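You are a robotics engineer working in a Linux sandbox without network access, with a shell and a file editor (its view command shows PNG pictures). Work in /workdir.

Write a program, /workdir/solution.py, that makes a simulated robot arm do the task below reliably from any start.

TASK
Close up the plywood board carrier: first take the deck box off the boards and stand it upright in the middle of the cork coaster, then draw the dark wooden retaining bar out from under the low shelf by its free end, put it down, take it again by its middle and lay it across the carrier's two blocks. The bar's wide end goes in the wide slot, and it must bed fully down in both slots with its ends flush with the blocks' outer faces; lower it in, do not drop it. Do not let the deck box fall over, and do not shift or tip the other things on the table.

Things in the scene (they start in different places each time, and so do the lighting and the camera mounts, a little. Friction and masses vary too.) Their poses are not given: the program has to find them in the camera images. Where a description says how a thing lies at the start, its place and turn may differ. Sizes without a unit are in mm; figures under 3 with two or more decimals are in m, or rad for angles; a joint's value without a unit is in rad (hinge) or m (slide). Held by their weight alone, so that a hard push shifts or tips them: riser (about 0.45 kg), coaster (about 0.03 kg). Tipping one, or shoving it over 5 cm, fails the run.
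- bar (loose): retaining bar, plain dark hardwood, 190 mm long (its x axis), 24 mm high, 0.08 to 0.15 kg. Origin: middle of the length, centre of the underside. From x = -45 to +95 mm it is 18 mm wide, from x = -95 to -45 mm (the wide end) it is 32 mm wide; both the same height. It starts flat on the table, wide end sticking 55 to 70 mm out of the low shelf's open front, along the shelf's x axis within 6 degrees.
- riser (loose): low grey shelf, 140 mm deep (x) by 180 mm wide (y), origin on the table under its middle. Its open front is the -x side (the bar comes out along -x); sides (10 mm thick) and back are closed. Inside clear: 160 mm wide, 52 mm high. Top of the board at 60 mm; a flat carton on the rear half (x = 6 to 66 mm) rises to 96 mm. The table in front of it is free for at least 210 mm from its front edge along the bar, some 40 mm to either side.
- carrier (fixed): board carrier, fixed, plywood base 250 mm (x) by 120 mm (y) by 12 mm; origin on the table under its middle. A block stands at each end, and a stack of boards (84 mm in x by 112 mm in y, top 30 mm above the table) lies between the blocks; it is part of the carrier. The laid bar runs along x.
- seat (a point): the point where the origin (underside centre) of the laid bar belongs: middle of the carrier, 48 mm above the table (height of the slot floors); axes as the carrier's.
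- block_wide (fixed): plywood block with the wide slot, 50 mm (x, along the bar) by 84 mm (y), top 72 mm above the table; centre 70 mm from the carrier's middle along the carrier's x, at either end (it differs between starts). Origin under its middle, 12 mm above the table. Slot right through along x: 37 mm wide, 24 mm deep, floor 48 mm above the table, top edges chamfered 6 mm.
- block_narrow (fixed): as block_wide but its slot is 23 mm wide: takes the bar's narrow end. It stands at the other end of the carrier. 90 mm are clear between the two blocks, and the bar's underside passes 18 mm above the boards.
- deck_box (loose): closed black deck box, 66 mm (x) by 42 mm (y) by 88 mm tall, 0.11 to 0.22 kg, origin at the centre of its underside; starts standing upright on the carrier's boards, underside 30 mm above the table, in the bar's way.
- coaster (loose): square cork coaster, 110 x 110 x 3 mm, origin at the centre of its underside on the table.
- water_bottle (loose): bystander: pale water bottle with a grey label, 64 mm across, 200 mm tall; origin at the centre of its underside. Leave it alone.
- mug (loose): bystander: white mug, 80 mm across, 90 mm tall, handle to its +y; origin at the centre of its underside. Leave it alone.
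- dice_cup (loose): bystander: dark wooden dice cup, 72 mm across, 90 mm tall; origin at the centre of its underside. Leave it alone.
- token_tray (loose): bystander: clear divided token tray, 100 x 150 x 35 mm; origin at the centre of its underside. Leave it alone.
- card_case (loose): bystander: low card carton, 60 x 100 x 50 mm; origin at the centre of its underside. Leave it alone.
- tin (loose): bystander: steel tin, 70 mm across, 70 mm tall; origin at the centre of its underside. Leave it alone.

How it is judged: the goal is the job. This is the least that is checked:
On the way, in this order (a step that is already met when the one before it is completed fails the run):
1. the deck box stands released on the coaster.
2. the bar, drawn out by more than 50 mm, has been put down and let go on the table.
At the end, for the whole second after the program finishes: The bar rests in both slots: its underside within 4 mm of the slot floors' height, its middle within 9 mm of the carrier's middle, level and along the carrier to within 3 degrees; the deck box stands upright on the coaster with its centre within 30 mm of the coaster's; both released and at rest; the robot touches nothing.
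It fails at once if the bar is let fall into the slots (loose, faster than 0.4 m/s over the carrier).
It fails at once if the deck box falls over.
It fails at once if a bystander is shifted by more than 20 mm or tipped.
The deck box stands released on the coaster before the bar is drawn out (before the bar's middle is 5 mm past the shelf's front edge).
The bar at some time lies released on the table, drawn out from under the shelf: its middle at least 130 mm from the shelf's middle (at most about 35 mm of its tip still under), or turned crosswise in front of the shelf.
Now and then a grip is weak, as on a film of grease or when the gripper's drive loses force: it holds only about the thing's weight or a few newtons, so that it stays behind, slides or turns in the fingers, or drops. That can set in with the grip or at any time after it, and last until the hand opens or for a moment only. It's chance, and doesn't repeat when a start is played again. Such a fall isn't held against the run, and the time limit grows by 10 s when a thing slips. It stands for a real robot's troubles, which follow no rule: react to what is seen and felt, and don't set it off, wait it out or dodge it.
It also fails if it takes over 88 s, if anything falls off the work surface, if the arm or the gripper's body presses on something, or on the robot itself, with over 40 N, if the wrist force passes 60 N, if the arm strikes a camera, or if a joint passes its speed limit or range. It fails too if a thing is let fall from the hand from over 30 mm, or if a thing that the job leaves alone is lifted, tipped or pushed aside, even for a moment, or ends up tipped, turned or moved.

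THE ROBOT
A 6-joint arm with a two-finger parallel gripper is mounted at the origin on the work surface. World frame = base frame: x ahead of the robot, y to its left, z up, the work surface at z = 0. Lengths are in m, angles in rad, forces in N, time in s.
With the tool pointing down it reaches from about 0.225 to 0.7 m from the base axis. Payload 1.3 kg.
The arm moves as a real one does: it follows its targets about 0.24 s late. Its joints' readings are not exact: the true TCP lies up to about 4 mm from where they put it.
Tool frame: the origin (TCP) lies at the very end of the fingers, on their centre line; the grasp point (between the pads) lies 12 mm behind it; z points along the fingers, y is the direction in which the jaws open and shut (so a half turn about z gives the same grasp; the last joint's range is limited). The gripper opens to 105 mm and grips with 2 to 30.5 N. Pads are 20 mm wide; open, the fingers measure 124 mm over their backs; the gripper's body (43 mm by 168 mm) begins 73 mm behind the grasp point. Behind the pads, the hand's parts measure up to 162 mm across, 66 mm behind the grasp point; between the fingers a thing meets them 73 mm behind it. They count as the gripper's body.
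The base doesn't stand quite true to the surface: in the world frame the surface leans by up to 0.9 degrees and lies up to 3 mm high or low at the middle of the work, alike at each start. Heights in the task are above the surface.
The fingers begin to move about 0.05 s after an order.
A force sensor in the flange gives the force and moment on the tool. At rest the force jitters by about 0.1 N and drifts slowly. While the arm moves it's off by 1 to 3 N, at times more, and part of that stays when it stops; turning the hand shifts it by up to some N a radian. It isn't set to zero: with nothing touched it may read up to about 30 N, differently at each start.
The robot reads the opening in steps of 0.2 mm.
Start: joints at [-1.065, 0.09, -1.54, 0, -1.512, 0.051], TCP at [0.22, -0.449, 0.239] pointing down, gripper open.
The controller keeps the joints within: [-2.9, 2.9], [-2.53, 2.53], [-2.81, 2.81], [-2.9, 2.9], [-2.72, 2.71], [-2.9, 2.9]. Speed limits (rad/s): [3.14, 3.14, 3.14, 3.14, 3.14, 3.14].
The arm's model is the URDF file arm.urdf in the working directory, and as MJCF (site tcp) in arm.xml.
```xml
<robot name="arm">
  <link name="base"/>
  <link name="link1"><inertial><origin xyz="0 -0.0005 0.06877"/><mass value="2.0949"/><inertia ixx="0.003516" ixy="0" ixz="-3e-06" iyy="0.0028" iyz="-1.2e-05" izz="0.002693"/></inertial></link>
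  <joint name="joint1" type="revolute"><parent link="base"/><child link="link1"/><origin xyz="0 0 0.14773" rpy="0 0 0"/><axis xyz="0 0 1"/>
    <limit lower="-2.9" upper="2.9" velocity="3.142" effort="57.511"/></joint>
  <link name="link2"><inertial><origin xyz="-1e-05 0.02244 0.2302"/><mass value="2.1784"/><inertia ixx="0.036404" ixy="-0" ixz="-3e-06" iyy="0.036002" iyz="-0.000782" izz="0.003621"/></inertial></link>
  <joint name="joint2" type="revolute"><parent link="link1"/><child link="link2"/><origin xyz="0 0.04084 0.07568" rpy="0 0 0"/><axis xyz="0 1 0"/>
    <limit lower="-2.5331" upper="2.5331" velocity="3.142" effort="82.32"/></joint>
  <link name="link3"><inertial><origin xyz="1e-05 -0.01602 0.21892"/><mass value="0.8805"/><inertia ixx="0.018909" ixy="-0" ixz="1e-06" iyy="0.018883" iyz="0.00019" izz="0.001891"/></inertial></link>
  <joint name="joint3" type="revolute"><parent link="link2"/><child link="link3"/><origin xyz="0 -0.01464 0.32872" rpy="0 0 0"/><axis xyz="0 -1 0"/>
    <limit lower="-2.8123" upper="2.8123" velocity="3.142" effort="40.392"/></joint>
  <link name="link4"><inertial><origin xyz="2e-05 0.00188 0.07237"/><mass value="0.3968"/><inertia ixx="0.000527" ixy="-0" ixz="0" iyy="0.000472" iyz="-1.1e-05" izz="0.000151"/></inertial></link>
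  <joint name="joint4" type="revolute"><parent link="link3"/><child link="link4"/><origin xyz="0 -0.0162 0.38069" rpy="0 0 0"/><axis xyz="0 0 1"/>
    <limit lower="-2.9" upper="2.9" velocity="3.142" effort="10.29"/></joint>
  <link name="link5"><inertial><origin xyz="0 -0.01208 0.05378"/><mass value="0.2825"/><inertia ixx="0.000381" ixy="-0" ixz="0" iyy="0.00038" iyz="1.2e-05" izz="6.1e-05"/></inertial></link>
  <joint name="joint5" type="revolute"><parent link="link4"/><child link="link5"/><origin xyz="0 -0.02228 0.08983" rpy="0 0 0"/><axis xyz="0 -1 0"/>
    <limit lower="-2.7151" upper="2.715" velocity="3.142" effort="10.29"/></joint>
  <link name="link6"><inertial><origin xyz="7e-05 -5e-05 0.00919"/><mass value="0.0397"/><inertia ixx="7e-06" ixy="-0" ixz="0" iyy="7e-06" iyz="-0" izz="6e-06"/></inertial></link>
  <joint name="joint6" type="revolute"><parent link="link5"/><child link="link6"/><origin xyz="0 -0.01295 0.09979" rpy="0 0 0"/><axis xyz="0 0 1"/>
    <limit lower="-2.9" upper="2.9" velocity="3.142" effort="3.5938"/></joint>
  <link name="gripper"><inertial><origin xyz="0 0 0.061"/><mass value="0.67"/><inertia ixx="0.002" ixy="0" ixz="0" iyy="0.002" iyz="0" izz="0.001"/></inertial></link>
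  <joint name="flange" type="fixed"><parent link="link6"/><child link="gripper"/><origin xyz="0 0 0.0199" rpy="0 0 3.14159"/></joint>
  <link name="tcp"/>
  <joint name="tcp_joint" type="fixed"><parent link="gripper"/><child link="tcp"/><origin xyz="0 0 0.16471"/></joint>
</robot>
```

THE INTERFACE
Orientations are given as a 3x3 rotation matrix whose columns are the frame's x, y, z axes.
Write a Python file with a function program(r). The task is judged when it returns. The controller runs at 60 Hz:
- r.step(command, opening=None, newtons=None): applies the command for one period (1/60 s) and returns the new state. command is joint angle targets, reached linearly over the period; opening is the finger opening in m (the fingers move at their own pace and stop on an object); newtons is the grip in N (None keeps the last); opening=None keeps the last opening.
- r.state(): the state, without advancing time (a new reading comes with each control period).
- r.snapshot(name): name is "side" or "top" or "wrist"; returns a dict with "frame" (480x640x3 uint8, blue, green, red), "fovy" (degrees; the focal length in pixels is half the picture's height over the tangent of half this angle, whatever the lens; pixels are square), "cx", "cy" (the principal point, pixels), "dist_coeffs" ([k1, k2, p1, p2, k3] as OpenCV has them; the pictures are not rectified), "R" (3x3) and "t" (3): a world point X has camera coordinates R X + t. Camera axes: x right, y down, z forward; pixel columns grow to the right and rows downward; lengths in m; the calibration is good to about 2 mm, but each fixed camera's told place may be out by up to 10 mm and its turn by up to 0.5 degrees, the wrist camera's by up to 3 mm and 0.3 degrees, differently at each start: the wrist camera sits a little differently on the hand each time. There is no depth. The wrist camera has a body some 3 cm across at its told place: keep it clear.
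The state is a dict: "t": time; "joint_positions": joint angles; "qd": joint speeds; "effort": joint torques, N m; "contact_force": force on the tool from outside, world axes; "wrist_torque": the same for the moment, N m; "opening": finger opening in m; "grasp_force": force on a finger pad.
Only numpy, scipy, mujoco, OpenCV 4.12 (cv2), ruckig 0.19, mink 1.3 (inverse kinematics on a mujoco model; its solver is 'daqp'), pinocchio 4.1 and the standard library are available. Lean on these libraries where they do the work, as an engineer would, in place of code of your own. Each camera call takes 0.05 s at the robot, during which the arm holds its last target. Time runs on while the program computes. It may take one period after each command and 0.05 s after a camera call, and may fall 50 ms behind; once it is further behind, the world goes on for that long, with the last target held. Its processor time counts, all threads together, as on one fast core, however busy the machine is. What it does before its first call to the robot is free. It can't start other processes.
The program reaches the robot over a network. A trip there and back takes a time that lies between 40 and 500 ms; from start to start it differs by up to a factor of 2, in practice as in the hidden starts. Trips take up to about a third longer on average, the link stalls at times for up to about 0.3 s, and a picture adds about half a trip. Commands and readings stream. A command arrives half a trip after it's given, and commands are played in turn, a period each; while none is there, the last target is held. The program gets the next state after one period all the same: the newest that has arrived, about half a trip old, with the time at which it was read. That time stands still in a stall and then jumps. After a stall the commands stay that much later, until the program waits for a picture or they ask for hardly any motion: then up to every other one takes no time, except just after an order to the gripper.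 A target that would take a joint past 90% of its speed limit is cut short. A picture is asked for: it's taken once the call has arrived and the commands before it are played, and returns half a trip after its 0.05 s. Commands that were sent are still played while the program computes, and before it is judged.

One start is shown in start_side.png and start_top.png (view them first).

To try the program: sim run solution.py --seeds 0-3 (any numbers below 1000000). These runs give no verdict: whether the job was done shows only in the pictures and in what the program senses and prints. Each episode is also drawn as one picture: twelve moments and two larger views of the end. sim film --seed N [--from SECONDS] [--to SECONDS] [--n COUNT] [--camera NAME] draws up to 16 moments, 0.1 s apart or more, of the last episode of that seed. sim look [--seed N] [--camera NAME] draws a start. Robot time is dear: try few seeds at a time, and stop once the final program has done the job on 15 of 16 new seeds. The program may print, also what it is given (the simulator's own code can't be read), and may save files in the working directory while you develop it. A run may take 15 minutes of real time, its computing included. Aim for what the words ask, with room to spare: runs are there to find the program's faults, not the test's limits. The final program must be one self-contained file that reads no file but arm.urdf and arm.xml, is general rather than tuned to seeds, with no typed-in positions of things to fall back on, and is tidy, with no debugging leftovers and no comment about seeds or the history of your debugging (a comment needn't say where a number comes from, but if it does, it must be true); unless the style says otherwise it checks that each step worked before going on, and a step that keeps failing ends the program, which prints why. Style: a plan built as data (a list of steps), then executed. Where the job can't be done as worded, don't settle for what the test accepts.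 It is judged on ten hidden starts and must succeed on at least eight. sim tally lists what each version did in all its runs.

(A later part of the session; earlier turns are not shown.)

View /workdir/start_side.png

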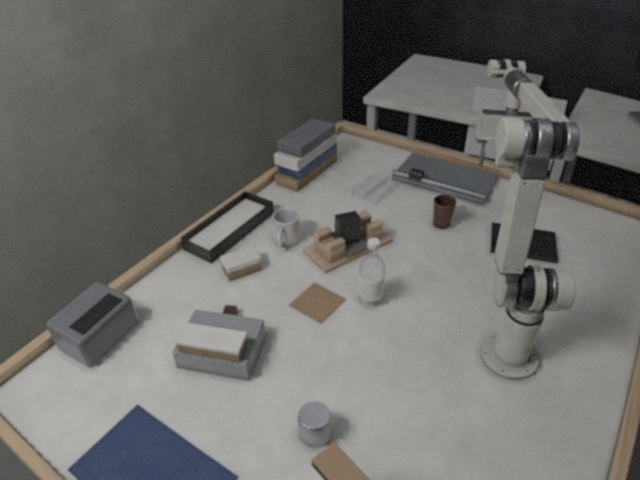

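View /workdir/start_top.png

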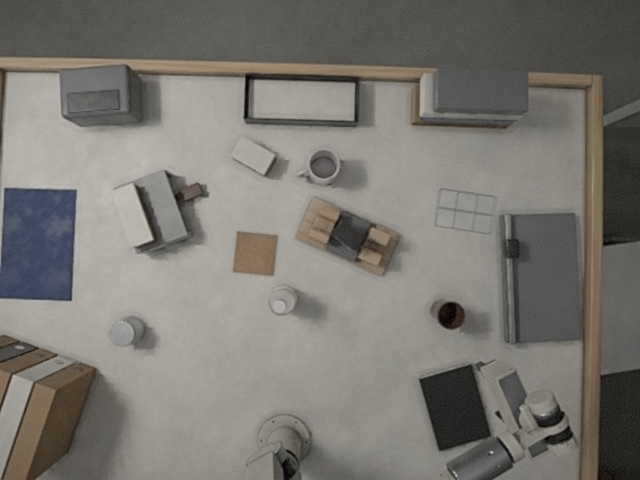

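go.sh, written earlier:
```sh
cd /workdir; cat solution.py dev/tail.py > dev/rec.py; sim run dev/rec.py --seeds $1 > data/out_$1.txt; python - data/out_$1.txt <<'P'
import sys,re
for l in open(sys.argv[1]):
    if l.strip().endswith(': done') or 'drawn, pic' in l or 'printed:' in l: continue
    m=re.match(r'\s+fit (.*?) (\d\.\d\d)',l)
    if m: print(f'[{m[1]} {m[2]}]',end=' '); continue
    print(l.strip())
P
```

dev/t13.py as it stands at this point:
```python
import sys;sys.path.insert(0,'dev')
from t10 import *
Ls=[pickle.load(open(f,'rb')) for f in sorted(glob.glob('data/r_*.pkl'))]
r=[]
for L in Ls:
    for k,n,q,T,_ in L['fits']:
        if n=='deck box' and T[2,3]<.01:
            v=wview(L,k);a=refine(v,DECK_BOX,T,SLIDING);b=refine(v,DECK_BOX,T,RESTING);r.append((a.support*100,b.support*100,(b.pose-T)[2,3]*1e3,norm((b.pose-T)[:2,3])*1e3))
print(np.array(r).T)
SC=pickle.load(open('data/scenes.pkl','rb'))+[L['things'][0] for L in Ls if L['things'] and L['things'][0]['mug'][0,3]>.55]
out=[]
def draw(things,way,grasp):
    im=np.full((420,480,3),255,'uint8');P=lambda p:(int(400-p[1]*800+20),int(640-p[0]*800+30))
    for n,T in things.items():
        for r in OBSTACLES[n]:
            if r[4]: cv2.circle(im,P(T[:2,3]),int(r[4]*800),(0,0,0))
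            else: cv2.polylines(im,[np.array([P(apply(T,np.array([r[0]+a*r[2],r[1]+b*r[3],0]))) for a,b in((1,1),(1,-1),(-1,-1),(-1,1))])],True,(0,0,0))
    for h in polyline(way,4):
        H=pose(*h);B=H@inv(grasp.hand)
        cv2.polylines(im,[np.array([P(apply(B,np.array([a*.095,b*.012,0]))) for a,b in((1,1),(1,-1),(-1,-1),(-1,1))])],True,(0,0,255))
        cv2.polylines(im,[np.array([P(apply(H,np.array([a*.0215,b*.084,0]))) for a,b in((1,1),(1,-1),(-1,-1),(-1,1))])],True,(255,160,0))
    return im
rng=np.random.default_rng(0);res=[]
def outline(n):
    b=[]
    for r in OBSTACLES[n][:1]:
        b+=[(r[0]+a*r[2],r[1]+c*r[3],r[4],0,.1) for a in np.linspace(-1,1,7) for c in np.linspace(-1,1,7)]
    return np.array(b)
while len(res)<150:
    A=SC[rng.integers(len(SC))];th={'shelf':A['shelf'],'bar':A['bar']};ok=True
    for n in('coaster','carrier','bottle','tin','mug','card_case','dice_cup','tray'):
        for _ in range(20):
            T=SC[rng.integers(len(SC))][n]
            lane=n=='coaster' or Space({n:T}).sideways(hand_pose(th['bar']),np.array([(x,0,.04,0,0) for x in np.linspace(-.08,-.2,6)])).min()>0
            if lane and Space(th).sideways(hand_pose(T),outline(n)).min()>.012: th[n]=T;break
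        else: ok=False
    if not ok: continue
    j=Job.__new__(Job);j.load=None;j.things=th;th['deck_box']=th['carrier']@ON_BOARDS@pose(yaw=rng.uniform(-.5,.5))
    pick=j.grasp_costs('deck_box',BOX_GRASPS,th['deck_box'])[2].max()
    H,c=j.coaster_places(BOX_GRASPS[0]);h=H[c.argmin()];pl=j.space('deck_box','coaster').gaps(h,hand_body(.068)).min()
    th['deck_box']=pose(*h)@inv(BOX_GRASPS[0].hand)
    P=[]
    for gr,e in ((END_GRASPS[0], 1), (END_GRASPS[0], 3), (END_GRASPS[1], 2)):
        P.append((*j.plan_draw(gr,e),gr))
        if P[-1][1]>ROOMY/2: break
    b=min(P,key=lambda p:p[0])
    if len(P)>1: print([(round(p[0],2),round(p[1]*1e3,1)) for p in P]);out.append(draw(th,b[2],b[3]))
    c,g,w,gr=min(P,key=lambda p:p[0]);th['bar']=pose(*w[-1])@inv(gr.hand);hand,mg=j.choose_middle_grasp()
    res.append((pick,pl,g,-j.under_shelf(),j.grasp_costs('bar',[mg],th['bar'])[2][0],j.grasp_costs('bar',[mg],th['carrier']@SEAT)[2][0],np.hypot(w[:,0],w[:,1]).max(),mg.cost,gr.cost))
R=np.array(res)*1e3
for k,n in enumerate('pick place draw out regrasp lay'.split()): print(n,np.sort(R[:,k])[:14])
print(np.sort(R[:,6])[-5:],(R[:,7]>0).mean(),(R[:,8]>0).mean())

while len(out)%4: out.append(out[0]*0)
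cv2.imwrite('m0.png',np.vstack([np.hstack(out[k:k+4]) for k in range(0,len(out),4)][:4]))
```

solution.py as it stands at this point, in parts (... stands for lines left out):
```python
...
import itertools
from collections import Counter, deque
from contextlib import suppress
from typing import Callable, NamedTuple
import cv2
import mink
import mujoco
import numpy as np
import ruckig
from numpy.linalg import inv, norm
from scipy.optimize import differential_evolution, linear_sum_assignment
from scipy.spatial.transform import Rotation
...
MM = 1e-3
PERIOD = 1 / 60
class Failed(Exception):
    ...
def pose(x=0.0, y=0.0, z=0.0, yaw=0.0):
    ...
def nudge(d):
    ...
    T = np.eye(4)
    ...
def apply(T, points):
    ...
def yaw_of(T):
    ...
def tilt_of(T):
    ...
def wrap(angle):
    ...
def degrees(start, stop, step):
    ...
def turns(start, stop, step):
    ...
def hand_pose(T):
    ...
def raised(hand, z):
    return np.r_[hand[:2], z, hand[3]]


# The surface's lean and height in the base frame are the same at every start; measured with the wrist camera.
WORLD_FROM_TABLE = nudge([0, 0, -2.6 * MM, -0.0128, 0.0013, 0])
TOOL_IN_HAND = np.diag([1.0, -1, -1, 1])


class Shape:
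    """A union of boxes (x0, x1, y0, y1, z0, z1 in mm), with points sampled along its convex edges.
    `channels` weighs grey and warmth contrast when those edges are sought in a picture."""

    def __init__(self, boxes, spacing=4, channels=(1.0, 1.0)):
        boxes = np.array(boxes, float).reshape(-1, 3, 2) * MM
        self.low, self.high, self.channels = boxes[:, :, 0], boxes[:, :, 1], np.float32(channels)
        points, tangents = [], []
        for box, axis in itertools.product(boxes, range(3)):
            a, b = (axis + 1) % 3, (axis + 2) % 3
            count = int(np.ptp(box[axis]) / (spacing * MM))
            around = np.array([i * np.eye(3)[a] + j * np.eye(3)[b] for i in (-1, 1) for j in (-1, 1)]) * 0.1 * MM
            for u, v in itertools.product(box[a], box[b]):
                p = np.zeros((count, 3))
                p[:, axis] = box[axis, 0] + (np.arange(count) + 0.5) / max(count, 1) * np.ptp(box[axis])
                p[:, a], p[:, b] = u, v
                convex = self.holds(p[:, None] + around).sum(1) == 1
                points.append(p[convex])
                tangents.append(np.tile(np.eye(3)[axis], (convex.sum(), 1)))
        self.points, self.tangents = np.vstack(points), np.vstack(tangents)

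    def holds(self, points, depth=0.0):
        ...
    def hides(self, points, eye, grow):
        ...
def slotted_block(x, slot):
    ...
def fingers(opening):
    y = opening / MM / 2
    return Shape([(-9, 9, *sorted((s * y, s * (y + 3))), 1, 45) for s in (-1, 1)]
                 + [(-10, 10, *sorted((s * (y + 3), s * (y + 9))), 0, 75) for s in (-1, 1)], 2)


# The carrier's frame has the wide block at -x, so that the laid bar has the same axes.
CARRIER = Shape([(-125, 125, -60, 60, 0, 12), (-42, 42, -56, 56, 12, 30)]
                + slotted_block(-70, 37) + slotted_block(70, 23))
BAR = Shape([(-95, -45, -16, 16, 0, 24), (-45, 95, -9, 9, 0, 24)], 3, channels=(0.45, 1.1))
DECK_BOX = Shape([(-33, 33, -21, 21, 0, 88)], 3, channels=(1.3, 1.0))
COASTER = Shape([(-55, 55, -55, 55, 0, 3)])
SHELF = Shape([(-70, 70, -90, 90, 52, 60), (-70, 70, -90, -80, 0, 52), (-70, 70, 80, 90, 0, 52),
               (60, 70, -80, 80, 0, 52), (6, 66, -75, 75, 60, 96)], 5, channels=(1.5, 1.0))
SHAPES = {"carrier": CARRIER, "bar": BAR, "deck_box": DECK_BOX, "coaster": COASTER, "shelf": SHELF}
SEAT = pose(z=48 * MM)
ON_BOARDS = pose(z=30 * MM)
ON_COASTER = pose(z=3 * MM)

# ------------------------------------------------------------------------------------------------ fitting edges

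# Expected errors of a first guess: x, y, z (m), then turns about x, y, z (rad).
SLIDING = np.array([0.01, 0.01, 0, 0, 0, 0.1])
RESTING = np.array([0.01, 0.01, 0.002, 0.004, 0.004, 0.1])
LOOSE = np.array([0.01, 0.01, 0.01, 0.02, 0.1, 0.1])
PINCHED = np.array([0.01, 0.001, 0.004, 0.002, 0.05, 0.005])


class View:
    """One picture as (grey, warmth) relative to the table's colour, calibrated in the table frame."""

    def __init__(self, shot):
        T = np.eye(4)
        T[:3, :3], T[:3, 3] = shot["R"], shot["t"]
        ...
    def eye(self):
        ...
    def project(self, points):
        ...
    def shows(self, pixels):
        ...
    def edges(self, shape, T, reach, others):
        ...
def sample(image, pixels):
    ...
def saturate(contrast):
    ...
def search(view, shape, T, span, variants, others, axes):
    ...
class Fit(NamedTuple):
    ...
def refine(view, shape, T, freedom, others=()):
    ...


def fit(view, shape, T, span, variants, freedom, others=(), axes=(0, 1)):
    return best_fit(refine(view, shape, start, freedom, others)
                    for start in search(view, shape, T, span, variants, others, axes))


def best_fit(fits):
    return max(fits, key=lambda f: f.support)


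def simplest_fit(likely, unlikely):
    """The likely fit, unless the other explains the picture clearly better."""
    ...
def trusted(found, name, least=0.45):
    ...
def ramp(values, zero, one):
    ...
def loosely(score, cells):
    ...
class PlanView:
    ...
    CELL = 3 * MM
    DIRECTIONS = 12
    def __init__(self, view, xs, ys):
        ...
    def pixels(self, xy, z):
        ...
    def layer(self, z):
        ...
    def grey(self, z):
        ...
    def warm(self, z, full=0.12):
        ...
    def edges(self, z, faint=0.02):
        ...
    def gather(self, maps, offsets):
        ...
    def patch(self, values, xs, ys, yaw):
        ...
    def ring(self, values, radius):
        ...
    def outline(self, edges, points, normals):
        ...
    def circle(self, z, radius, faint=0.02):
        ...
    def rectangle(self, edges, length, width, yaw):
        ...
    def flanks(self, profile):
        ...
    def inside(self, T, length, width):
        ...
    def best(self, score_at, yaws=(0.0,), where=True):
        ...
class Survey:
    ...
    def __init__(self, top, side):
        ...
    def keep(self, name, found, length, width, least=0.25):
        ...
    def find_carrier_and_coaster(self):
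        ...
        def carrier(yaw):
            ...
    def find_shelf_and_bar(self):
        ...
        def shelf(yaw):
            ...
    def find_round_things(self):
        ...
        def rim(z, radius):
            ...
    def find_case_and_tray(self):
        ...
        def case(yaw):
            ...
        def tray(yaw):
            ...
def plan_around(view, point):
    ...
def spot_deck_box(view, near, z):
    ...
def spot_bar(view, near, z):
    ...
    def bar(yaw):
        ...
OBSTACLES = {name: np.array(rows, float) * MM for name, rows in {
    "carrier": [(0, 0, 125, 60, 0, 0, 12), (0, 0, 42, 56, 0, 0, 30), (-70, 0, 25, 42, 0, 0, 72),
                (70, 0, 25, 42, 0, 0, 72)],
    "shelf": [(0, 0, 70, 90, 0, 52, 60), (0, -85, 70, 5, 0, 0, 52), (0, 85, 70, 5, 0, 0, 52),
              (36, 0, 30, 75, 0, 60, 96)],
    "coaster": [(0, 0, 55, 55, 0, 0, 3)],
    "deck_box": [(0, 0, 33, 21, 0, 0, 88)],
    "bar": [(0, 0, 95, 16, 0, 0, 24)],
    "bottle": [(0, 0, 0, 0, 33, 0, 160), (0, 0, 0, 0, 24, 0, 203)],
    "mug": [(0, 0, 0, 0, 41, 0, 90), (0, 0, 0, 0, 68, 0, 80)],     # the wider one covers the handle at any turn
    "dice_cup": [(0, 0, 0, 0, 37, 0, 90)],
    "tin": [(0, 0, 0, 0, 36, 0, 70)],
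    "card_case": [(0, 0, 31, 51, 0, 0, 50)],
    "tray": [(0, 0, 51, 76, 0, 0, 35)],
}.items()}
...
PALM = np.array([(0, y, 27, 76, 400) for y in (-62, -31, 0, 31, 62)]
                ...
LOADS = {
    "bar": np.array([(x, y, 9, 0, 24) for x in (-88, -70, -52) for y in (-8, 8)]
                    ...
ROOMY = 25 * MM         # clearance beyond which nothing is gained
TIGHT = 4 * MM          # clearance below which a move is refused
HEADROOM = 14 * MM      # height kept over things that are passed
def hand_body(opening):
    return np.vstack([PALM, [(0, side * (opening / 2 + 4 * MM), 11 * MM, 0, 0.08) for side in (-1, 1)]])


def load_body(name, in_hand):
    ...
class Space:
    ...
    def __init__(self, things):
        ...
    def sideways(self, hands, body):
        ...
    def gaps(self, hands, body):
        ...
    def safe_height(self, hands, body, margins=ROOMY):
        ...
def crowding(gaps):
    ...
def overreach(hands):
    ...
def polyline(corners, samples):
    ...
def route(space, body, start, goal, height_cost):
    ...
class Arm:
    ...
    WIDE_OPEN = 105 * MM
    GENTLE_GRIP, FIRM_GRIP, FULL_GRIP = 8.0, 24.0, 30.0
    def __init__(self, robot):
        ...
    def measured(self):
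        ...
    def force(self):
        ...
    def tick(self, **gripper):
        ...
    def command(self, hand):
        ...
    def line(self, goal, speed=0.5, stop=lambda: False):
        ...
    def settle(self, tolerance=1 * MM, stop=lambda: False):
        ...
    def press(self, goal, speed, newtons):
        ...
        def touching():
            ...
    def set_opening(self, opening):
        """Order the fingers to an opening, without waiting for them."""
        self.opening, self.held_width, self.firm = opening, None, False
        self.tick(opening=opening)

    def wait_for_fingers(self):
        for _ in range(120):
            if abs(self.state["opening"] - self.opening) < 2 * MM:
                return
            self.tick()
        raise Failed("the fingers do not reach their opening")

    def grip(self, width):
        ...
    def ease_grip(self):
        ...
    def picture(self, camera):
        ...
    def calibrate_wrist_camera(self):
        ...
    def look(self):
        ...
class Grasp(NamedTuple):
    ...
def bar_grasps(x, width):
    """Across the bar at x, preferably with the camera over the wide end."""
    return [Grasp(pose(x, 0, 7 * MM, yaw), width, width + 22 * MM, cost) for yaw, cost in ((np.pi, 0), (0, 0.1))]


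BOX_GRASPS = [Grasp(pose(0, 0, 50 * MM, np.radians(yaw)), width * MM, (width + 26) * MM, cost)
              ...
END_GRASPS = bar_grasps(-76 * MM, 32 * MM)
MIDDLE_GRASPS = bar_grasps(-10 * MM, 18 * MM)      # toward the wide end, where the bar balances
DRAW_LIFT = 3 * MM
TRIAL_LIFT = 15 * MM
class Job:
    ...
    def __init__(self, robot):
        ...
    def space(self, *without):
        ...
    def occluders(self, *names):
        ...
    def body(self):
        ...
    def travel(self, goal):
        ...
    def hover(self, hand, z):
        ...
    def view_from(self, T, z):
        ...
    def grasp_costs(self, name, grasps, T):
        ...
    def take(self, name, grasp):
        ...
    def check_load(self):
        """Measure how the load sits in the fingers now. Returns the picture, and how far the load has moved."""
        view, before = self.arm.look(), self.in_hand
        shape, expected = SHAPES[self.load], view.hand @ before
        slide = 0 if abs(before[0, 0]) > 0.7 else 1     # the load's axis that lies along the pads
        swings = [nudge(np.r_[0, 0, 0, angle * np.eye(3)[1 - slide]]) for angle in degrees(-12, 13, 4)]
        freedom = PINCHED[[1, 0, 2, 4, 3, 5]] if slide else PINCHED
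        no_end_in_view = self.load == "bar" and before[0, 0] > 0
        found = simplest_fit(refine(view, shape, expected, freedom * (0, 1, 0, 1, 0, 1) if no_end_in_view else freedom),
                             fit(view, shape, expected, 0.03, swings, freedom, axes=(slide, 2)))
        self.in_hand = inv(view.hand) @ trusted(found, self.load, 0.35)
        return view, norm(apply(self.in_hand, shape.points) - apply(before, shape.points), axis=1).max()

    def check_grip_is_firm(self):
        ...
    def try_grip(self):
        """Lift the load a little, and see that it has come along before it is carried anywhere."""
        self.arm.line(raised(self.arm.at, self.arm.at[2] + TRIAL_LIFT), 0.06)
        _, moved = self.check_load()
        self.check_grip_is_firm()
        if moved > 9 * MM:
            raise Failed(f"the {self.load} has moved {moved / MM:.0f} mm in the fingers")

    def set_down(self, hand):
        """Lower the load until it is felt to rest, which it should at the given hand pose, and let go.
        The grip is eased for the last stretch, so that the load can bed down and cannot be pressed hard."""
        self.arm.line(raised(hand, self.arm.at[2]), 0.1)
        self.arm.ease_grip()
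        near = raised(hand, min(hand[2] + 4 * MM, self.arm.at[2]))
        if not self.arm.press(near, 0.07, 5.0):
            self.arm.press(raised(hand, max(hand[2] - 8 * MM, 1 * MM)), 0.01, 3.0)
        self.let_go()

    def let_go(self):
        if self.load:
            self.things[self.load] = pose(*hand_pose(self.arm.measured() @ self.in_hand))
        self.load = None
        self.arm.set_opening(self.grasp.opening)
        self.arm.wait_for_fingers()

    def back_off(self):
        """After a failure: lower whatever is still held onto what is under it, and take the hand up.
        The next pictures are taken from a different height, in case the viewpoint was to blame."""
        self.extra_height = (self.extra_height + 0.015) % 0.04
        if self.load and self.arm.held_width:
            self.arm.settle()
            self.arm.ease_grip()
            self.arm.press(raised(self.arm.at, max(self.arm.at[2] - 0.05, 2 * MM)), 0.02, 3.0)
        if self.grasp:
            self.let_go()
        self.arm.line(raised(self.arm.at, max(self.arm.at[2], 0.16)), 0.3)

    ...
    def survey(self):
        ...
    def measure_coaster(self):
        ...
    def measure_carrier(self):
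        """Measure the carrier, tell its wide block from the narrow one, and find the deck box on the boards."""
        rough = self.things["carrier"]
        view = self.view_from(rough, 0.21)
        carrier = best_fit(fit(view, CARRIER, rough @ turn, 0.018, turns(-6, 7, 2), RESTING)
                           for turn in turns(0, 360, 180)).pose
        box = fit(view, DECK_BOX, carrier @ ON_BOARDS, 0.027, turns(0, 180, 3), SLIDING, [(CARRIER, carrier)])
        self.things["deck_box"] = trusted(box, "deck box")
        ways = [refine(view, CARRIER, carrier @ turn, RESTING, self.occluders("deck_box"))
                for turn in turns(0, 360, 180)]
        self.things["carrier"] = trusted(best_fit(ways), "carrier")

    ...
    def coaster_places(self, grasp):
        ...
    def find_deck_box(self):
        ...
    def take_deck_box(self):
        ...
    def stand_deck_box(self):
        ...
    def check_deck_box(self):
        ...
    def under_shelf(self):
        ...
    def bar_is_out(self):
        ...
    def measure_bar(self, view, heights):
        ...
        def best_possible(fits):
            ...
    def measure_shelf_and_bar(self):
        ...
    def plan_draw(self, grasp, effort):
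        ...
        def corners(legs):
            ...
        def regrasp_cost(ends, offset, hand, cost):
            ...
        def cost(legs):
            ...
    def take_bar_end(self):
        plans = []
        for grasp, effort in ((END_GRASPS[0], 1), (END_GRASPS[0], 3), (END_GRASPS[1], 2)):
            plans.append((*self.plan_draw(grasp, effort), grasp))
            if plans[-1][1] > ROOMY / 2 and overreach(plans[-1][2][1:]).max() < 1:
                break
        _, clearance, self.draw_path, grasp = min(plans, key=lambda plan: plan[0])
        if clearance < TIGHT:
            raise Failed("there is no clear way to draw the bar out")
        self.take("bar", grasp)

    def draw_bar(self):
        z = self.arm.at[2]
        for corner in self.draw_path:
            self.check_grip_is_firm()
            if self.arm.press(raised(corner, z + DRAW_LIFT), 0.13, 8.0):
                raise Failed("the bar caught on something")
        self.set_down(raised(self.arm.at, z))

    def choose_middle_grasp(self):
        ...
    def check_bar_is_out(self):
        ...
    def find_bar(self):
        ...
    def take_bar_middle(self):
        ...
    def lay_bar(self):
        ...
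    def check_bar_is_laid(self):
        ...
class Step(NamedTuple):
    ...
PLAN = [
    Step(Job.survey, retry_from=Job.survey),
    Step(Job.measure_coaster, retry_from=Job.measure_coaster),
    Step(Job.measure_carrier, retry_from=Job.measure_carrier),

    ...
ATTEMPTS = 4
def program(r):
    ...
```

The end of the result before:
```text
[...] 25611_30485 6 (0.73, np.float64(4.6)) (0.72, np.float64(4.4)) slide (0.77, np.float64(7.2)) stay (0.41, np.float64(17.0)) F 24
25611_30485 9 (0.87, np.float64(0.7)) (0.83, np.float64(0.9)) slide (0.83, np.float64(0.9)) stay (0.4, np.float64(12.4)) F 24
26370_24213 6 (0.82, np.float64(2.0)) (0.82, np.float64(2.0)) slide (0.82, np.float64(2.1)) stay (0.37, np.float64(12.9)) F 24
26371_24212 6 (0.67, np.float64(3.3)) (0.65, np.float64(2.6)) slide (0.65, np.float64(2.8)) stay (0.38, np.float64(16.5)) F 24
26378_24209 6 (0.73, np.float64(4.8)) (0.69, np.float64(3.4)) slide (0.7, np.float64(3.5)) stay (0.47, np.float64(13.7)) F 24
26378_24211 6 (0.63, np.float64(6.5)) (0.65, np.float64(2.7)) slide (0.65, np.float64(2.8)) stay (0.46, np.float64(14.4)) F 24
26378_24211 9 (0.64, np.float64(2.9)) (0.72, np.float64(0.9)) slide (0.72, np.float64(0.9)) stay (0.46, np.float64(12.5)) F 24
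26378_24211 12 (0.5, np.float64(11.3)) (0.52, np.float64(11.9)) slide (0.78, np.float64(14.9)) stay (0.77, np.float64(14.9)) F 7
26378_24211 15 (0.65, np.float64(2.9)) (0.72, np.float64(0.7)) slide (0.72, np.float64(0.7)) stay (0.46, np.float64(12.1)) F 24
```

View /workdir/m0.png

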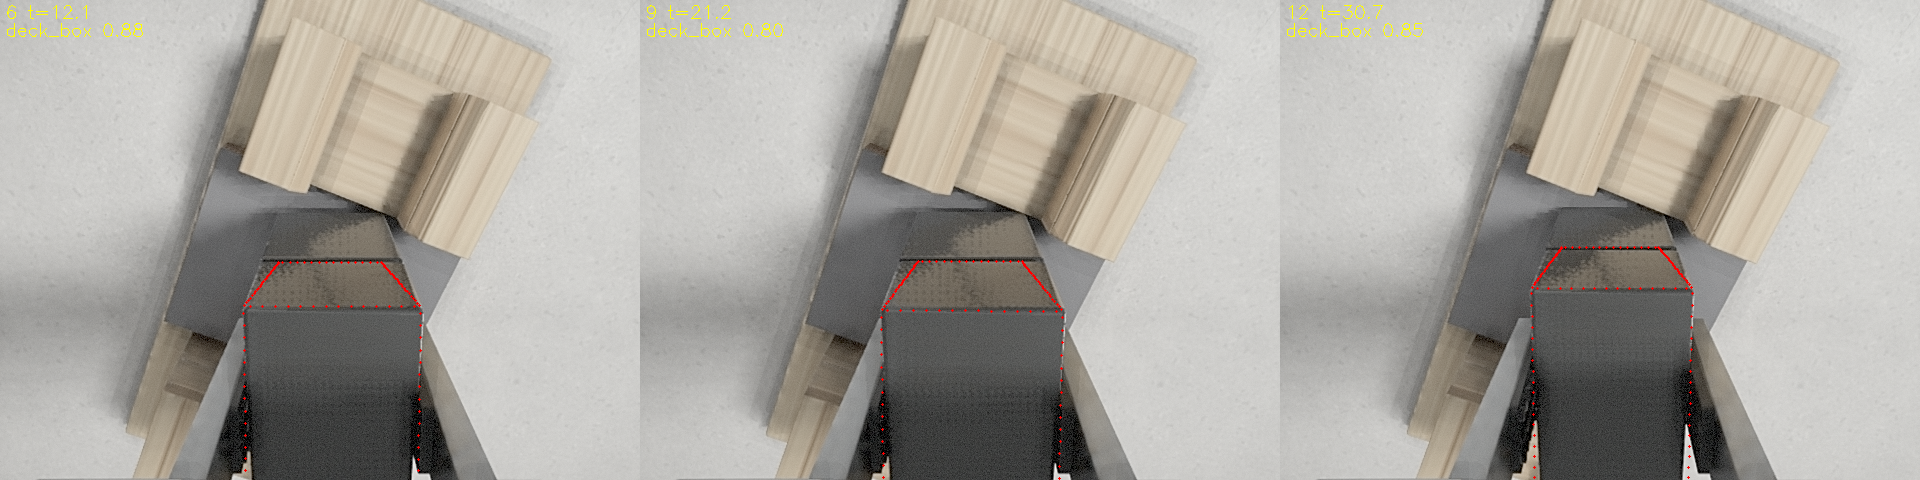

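```bash
cd /workdir && python - <<'E'
s=open('solution.py').read()
def rep(a,b):
    global s
    assert s.count(a)==1,(s.count(a),a)
    s=s.replace(a,b)

# --- slot edges
rep('''    `channels` weighs grey and warmth contrast when those edges are sought in a picture."""

    def __init__(self, boxes, spacing=4, channels=(1.0, 1.0)):''','''    `channels` weighs grey and warmth contrast when those edges are sought in a picture; `only` picks among them."""

    def __init__(self, boxes, spacing=4, channels=(1.0, 1.0), only=lambda x, y, z: True):''')
rep('''                convex = self.holds(p[:, None] + around).sum(1) == 1
''','''                convex = (self.holds(p[:, None] + around).sum(1) == 1) & only(*p.T / MM)
''')
rep('''CARRIER = Shape([(-125, 125, -60, 60, 0, 12), (-42, 42, -56, 56, 12, 30)]
                + slotted_block(-70, 37) + slotted_block(70, 23))
''','''BLOCKS = slotted_block(-70, 37) + slotted_block(70, 23)
CARRIER = Shape([(-125, 125, -60, 60, 0, 12), (-42, 42, -56, 56, 12, 30)] + BLOCKS)
SLOTS = Shape(BLOCKS, 1.4, only=lambda x, y, z: (z > 47) & (abs(y) > 11) & (abs(y) < 25))   # where the blocks differ
''')
rep('''def best_fit(fits):''','''def edge_support(view, shape, T, others):
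    """Share of the visible edge points that lie on an edge in the picture, with the shape at T as it is."""
    contrast, _ = view.edges(shape, T, 1, others)
    return float(saturate(contrast.max(1)).mean()) if len(contrast) else 0.0


def best_fit(fits):''')
rep('''        ways = [refine(view, CARRIER, carrier @ turn, RESTING, self.occluders("deck_box"))
                for turn in turns(0, 360, 180)]
        self.things["carrier"] = trusted(best_fit(ways), "carrier")
''','''        in_front = self.occluders("deck_box")
        ways = [refine(view, CARRIER, carrier @ turn, RESTING, in_front) for turn in turns(0, 360, 180)]
        slots = np.array([edge_support(view, SLOTS, way.pose, in_front) for way in ways])
        if np.ptp(slots) < 0.1:
            raise Failed("the wide slot cannot be told from the narrow one")
        self.things["carrier"] = trusted(ways[slots.argmax()], "carrier")
''')

# --- load check
rep('''        slide = 0 if abs(before[0, 0]) > 0.7 else 1     # the load's axis that lies along the pads
        swings = [nudge(np.r_[0, 0, 0, angle * np.eye(3)[1 - slide]]) for angle in degrees(-12, 13, 4)]
        freedom = PINCHED[[1, 0, 2, 4, 3, 5]] if slide else PINCHED
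        no_end_in_view = self.load == "bar" and before[0, 0] > 0
''','''        slide = 0 if abs(before[0, 0]) > 0.7 else 1     # the load's axis that lies along the pads
        if self.load == "bar":
            swings, freedom = [nudge([0, 0, 0, 0, angle, 0]) for angle in degrees(-12, 13, 4)], PINCHED
        else:       # the box is held above its centre of mass, so it stays upright even if it slides
            swings, freedom = [np.eye(4)], HANGING[[slide, 1 - slide, 2, 3, 4, 5]]
        no_end_in_view = self.load == "bar" and before[0, 0] > 0
''')
rep('''PINCHED = np.array([0.01, 0.001, 0.004, 0.002, 0.05, 0.005])
''','''PINCHED = np.array([0.01, 0.001, 0.004, 0.002, 0.05, 0.005])
HANGING = np.array([0.01, 0.001, 0.004, 0.003, 0.003, 0.005])
''')
rep("if moved > 9 * MM:","if moved > 10 * MM:")

# --- releasing
rep('''        self.tick(opening=opening)

    def wait_for_fingers(self):
        for _ in range(120):
            if abs(self.state["opening"] - self.opening) < 2 * MM:
                return
            self.tick()
        raise Failed("the fingers do not reach their opening")
''','''        self.tick(opening=opening, newtons=self.FIRM_GRIP)

    def wait_for(self, condition, seconds):
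        for _ in range(round(seconds / PERIOD)):
            if condition():
                return True
            self.tick()
        return False

    def wait_for_fingers(self):
        if not self.wait_for(lambda: abs(self.state["opening"] - self.opening) < 2 * MM, 2.0):
            raise Failed("the fingers do not reach their opening")

    def release(self, opening):
        """Open the fingers and, once they have left the thing, lift their tips off whatever they may rest on."""
        apart = min(self.state["opening"] + 2 * MM, opening - 2 * MM)
        self.set_opening(opening)
        self.wait_for(lambda: self.state["opening"] > apart, 1.2)
        self.line(raised(self.at, self.at[2] + 4 * MM), 0.1)
        self.wait_for_fingers()
''')
rep('''        self.arm.set_opening(self.grasp.opening)
        self.arm.wait_for_fingers()

    def back_off''','''        self.arm.release(self.grasp.opening)

    def back_off''')
rep("def set_down(self, hand):","def set_down(self, hand, overshoot=8 * MM):")
rep("raised(hand, max(hand[2] - 8 * MM, 1 * MM))","raised(hand, hand[2] - overshoot)")
rep("self.set_down(raised(self.arm.at, z))","self.set_down(raised(self.arm.at, z), overshoot=2 * MM)    # the fingertips are close to the table")
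rep("max(self.arm.at[2] - 0.05, 2 * MM)","max(self.arm.at[2] - 0.05, 4 * MM)")

# --- room for the fingers
rep('''    return np.vstack([PALM, [(0, side * (opening / 2 + 4 * MM), 11 * MM, 0, 0.08) for side in (-1, 1)]])
''','''    y = opening / MM / 2 + 5
    return np.vstack([PALM, np.array([(x, side * y, 7, 0, 80) for x in (-5, 5) for side in (-1, 1)]) * MM])
''')
rep('''    """Across the bar at x, preferably with the camera over the wide end."""
    return [Grasp(pose(x, 0, 7 * MM, yaw), width, width + 22 * MM, cost) for yaw, cost in ((np.pi, 0), (0, 0.1))]
''','''    """Across the bar at x, preferably with the camera over the wide end and the fingers well apart."""
    return [Grasp(pose(x, 0, 7 * MM, yaw), width, width + play * MM, yaw_cost + play_cost)
            for yaw, yaw_cost in ((np.pi, 0), (0, 0.1)) for play, play_cost in ((20, 0), (11, 0.15))]
''')
rep('''        plans = []
        for grasp, effort in ((END_GRASPS[0], 1), (END_GRASPS[0], 3), (END_GRASPS[1], 2)):
''','''        ranked = [END_GRASPS[k] for k in self.grasp_costs("bar", END_GRASPS, self.things["bar"])[1].argsort()]
        turned = next(grasp for grasp in ranked if not np.allclose(grasp.hand, ranked[0].hand))
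        plans = []
        for grasp, effort in ((ranked[0], 1), (ranked[0], 3), (turned, 2)):
''')
open('solution.py','w').write(s)
E
awk 'length>120' solution.py; python - <<'E'
import re
s=open('/workdir/dev/t13.py').read()
s=s.replace("for gr,e in ((END_GRASPS[0], 1), (END_GRASPS[0], 3), (END_GRASPS[1], 2)):","rk=[END_GRASPS[k] for k in j.grasp_costs('bar',END_GRASPS,th['bar'])[1].argsort()];tu=next(g for g in rk if not np.allclose(g.hand,rk[0].hand))\n    for gr,e in ((rk[0], 1), (rk[0], 3), (tu, 2)):")
open('/workdir/dev/t13.py','w').write(s)
E
python dev/t13.py | tail -40
```

```text
[[70.4 66.7 79.3 61.2 81.7 65.1 59.5 82.8 94.1 69.6 57.7 56.1 57.  58.7 93.6 88.  92.8 56.1 97.2 97.4 96.6]
 [86.5 87.5 93.7 95.1 94.9 96.2 95.  88.2 94.9 93.  96.4 97.  75.6 89.3 90.4 96.1 93.1 95.1 97.5 97.5 96.6]
 [-2.3 -2.5 -2.7 -2.7 -2.3 -2.7 -2.5 -1.8 -0.9 -3.8 -3.  -2.8 -3.7 -3.5 -0.7 -2.2  0.1 -3.5 -0.3 -0.3 -0.3]
 [ 1.2  1.2  1.6  1.5  1.1  1.4  0.8  0.8  0.3  2.3  0.8  1.   1.1  1.   0.7  0.9  0.1  1.2  0.2  0.1  0.2]]
[(np.float64(0.45), np.float32(12.5)), (np.float64(0.45), np.float32(12.5)), (np.float64(0.55), np.float32(12.5))]
[(np.float64(0.76), np.float32(12.0)), (np.float64(0.76), np.float32(12.1)), (np.float64(0.86), np.float32(12.1))]
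[(np.float64(0.97), np.float32(11.4)), (np.float64(0.97), np.float32(11.3)), (np.float64(1.07), np.float32(11.2))]
[(np.float64(0.63), np.float32(11.8)), (np.float64(0.63), np.float32(11.8)), (np.float64(0.73), np.float32(11.8))]
[(np.float64(1.02), np.float32(8.0)), (np.float64(1.02), np.float32(8.0)), (np.float64(1.13), np.float32(8.0))]
pick [16.  16.  16.  16.  16.  16.  16.  16.  16.6 16.8 16.8 16.8 17.1 17.1]
place [24.9 25.1 25.1 26.3 26.7 27.  27.  27.2 27.3 27.5 27.5 27.5 28.2 28.8]
draw [ 8.  11.3 11.8 12.1 12.5 14.3 14.7 15.4 15.8 16.1 16.1 17.  18.2 18.4]
out [10.8 14.5 20.9 21.8 22.5 22.6 22.7 22.8 22.9 23.2 23.2 23.2 23.4 23.4]
regrasp [11.7 15.2 17.  21.1 22.5 22.6 23.3 23.4 24.  24.1 24.2 24.3 24.5 24.5]
lay [22.7 22.7 22.7 22.7 22.7 22.7 22.7 22.7 22.7 22.9 22.9 22.9 22.9 22.9]
[709.3 709.3 709.6 709.6 709.6] 0.0 0.006666666666666667
```

```bash
cd /workdir && bash dev/go.sh 109,112,113
```

```text
seed 109: ran (46.09 s, 2.87 s of it while the program computed)
peaks (forces smoothed over 0.04 s; joint_speed as a share of its limit): {'wrist_N': 12.97, 'joint_speed': 0.57}
[gripper 0.60] carrier 0.89 0.44,-0.28; coaster 0.94 0.40,0.10; shelf 0.62 0.51,0.42; bar 0.96 0.55,0.33; dice_cup 0.74 0.43,-0.47; mug 0.92 0.75,-0.05; bottle 0.77 0.43,-0.02; tin 0.49 0.29,0.32; card_case 0.77 0.75,0.14; tray 0.91 0.64,-0.45
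[coaster 0.94] [deck box 0.80] [carrier 0.71] [deck box 0.81] [deck_box 0.63] in hand moved 2.4 [ -1.3   0.  -51.9] yaw 180.0 tilt 0.2
press True z 51.5 goal 44.2 [-0.7 -0.8  4.1]
[deck box 0.97] [shelf 0.73] [bar 0.89] draw cost 0.16 clear 30.7 cpu 0.68 [  33.9  -99.2    0.    -0.4   56.2 -144.6    0.    -0.7]
press True z 4.9 goal 2.4 [-0.9 -0.5  3.5]
[bar 0.82] [bar 0.91] in hand moved 1.0 [-9.4 -0.  -6.8] yaw 180.0 tilt 0.4
[bar 0.73] in hand moved 0.9 [-9.2  0.  -6.8] yaw 179.9 tilt 0.8
[carrier 0.69] press True z 53.8 goal 46.6 [-1.   0.8  4.1]
[carrier 0.74] [seated bar 0.79] the bar lies -0.5 mm along, -1.9 across, -0.8 over its seat
WEAK []
log data/r_26719_29032.pkl
seed 112: ran (46.92 s, 5.03 s of it while the program computed)
peaks (forces smoothed over 0.04 s; joint_speed as a share of its limit): {'wrist_N': 6.21, 'joint_speed': 0.64}
[gripper 0.53] carrier 0.92 0.56,-0.13; coaster 0.96 0.33,0.28; shelf 0.56 0.66,0.29; bar 0.84 0.65,0.18; dice_cup 0.75 0.45,-0.44; mug 0.96 0.75,-0.04; bottle 0.67 0.41,0.09; tin 0.57 0.31,0.40; card_case 0.90 0.72,0.11; tray 0.80 0.64,-0.42
[coaster 0.92] [deck box 0.83] [carrier 0.65] [deck box 0.81] [deck_box 0.71] in hand moved 3.8 [ -2.1   0.6 -53.1] yaw 0.0 tilt 0.3
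press True z 52.8 goal 45.1 [-0.7 -1.   3.9]
[deck box 0.97] [shelf 0.72] [bar 0.87] draw cost 0.68 clear 11.8 cpu 0.92 [ -71.3  -81.6    0.    -7.4  -81.2 -108.8    0.   -33.2]
draw cost 0.68 clear 11.8 cpu 2.02 [ -73.7  -88.4    0.   -29.   -86.6 -112.7    0.   -31.4]
draw cost 0.78 clear 11.8 cpu 0.77 [ -69.1  -88.9    0.   -13.   -84.7 -112.2    0.   -31.3]
press True z 5.4 goal 2.9 [-1.   0.1  4.7]
[bar 0.85] [bar 0.91] in hand moved 1.5 [-9.   0.1 -6.6] yaw -179.9 tilt 0.4
[bar 0.83] in hand moved 1.5 [-8.6  0.2 -6.5] yaw -180.0 tilt 1.3
[carrier 0.67] press True z 53.8 goal 46.5 [-1.2  0.6  4.2]
[carrier 0.72] [seated bar 0.80] the bar lies -0.2 mm along, -1.6 across, -0.7 over its seat
WEAK []
log data/r_26723_29035.pkl
seed 113: ran (42.98 s, 2.79 s of it while the program computed)
peaks (forces smoothed over 0.04 s; joint_speed as a share of its limit): {'wrist_N': 7.31, 'joint_speed': 0.53}
[gripper 0.60] carrier 0.89 0.60,-0.10; coaster 0.93 0.45,0.11; shelf 0.58 0.50,0.33; bar 0.94 0.50,0.23; dice_cup 0.78 0.46,-0.38; mug 0.79 0.73,-0.03; bottle 0.57 0.32,0.12; tin 0.54 0.33,0.32; card_case 0.77 0.75,0.16; tray 0.44 0.63,-0.41
[coaster 0.95] [deck box 0.74] [carrier 0.65] [deck box 0.77] [deck_box 0.84] in hand moved 2.0 [ -0.7   0.1 -51.8] yaw -0.0 tilt 0.1
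press True z 52.3 goal 44.9 [-1.1 -0.3  4. ]
[deck box 0.97] [shelf 0.70] [bar 0.85] draw cost 0.23 clear 24.3 cpu 0.81 [  80.3  -13.1    0.     6.9  122.  -127.2    0.     8.7]
press True z 5.7 goal 3.1 [-1.1 -0.1  4.1]
[bar 0.88] [bar 0.90] in hand moved 2.8 [-9.1  0.  -7.5] yaw -180.0 tilt 1.3
[bar 0.82] in hand moved 3.5 [-8.4  0.1 -8.3] yaw 179.9 tilt 2.9
[carrier 0.68] press True z 53.9 goal 49.1 [-1.1  0.3  3.7]
[carrier 0.67] [seated bar 0.81] the bar lies +0.1 mm along, -1.1 across, -3.2 over its seat
WEAK []
log data/r_26718_29034.pkl
3 run
```

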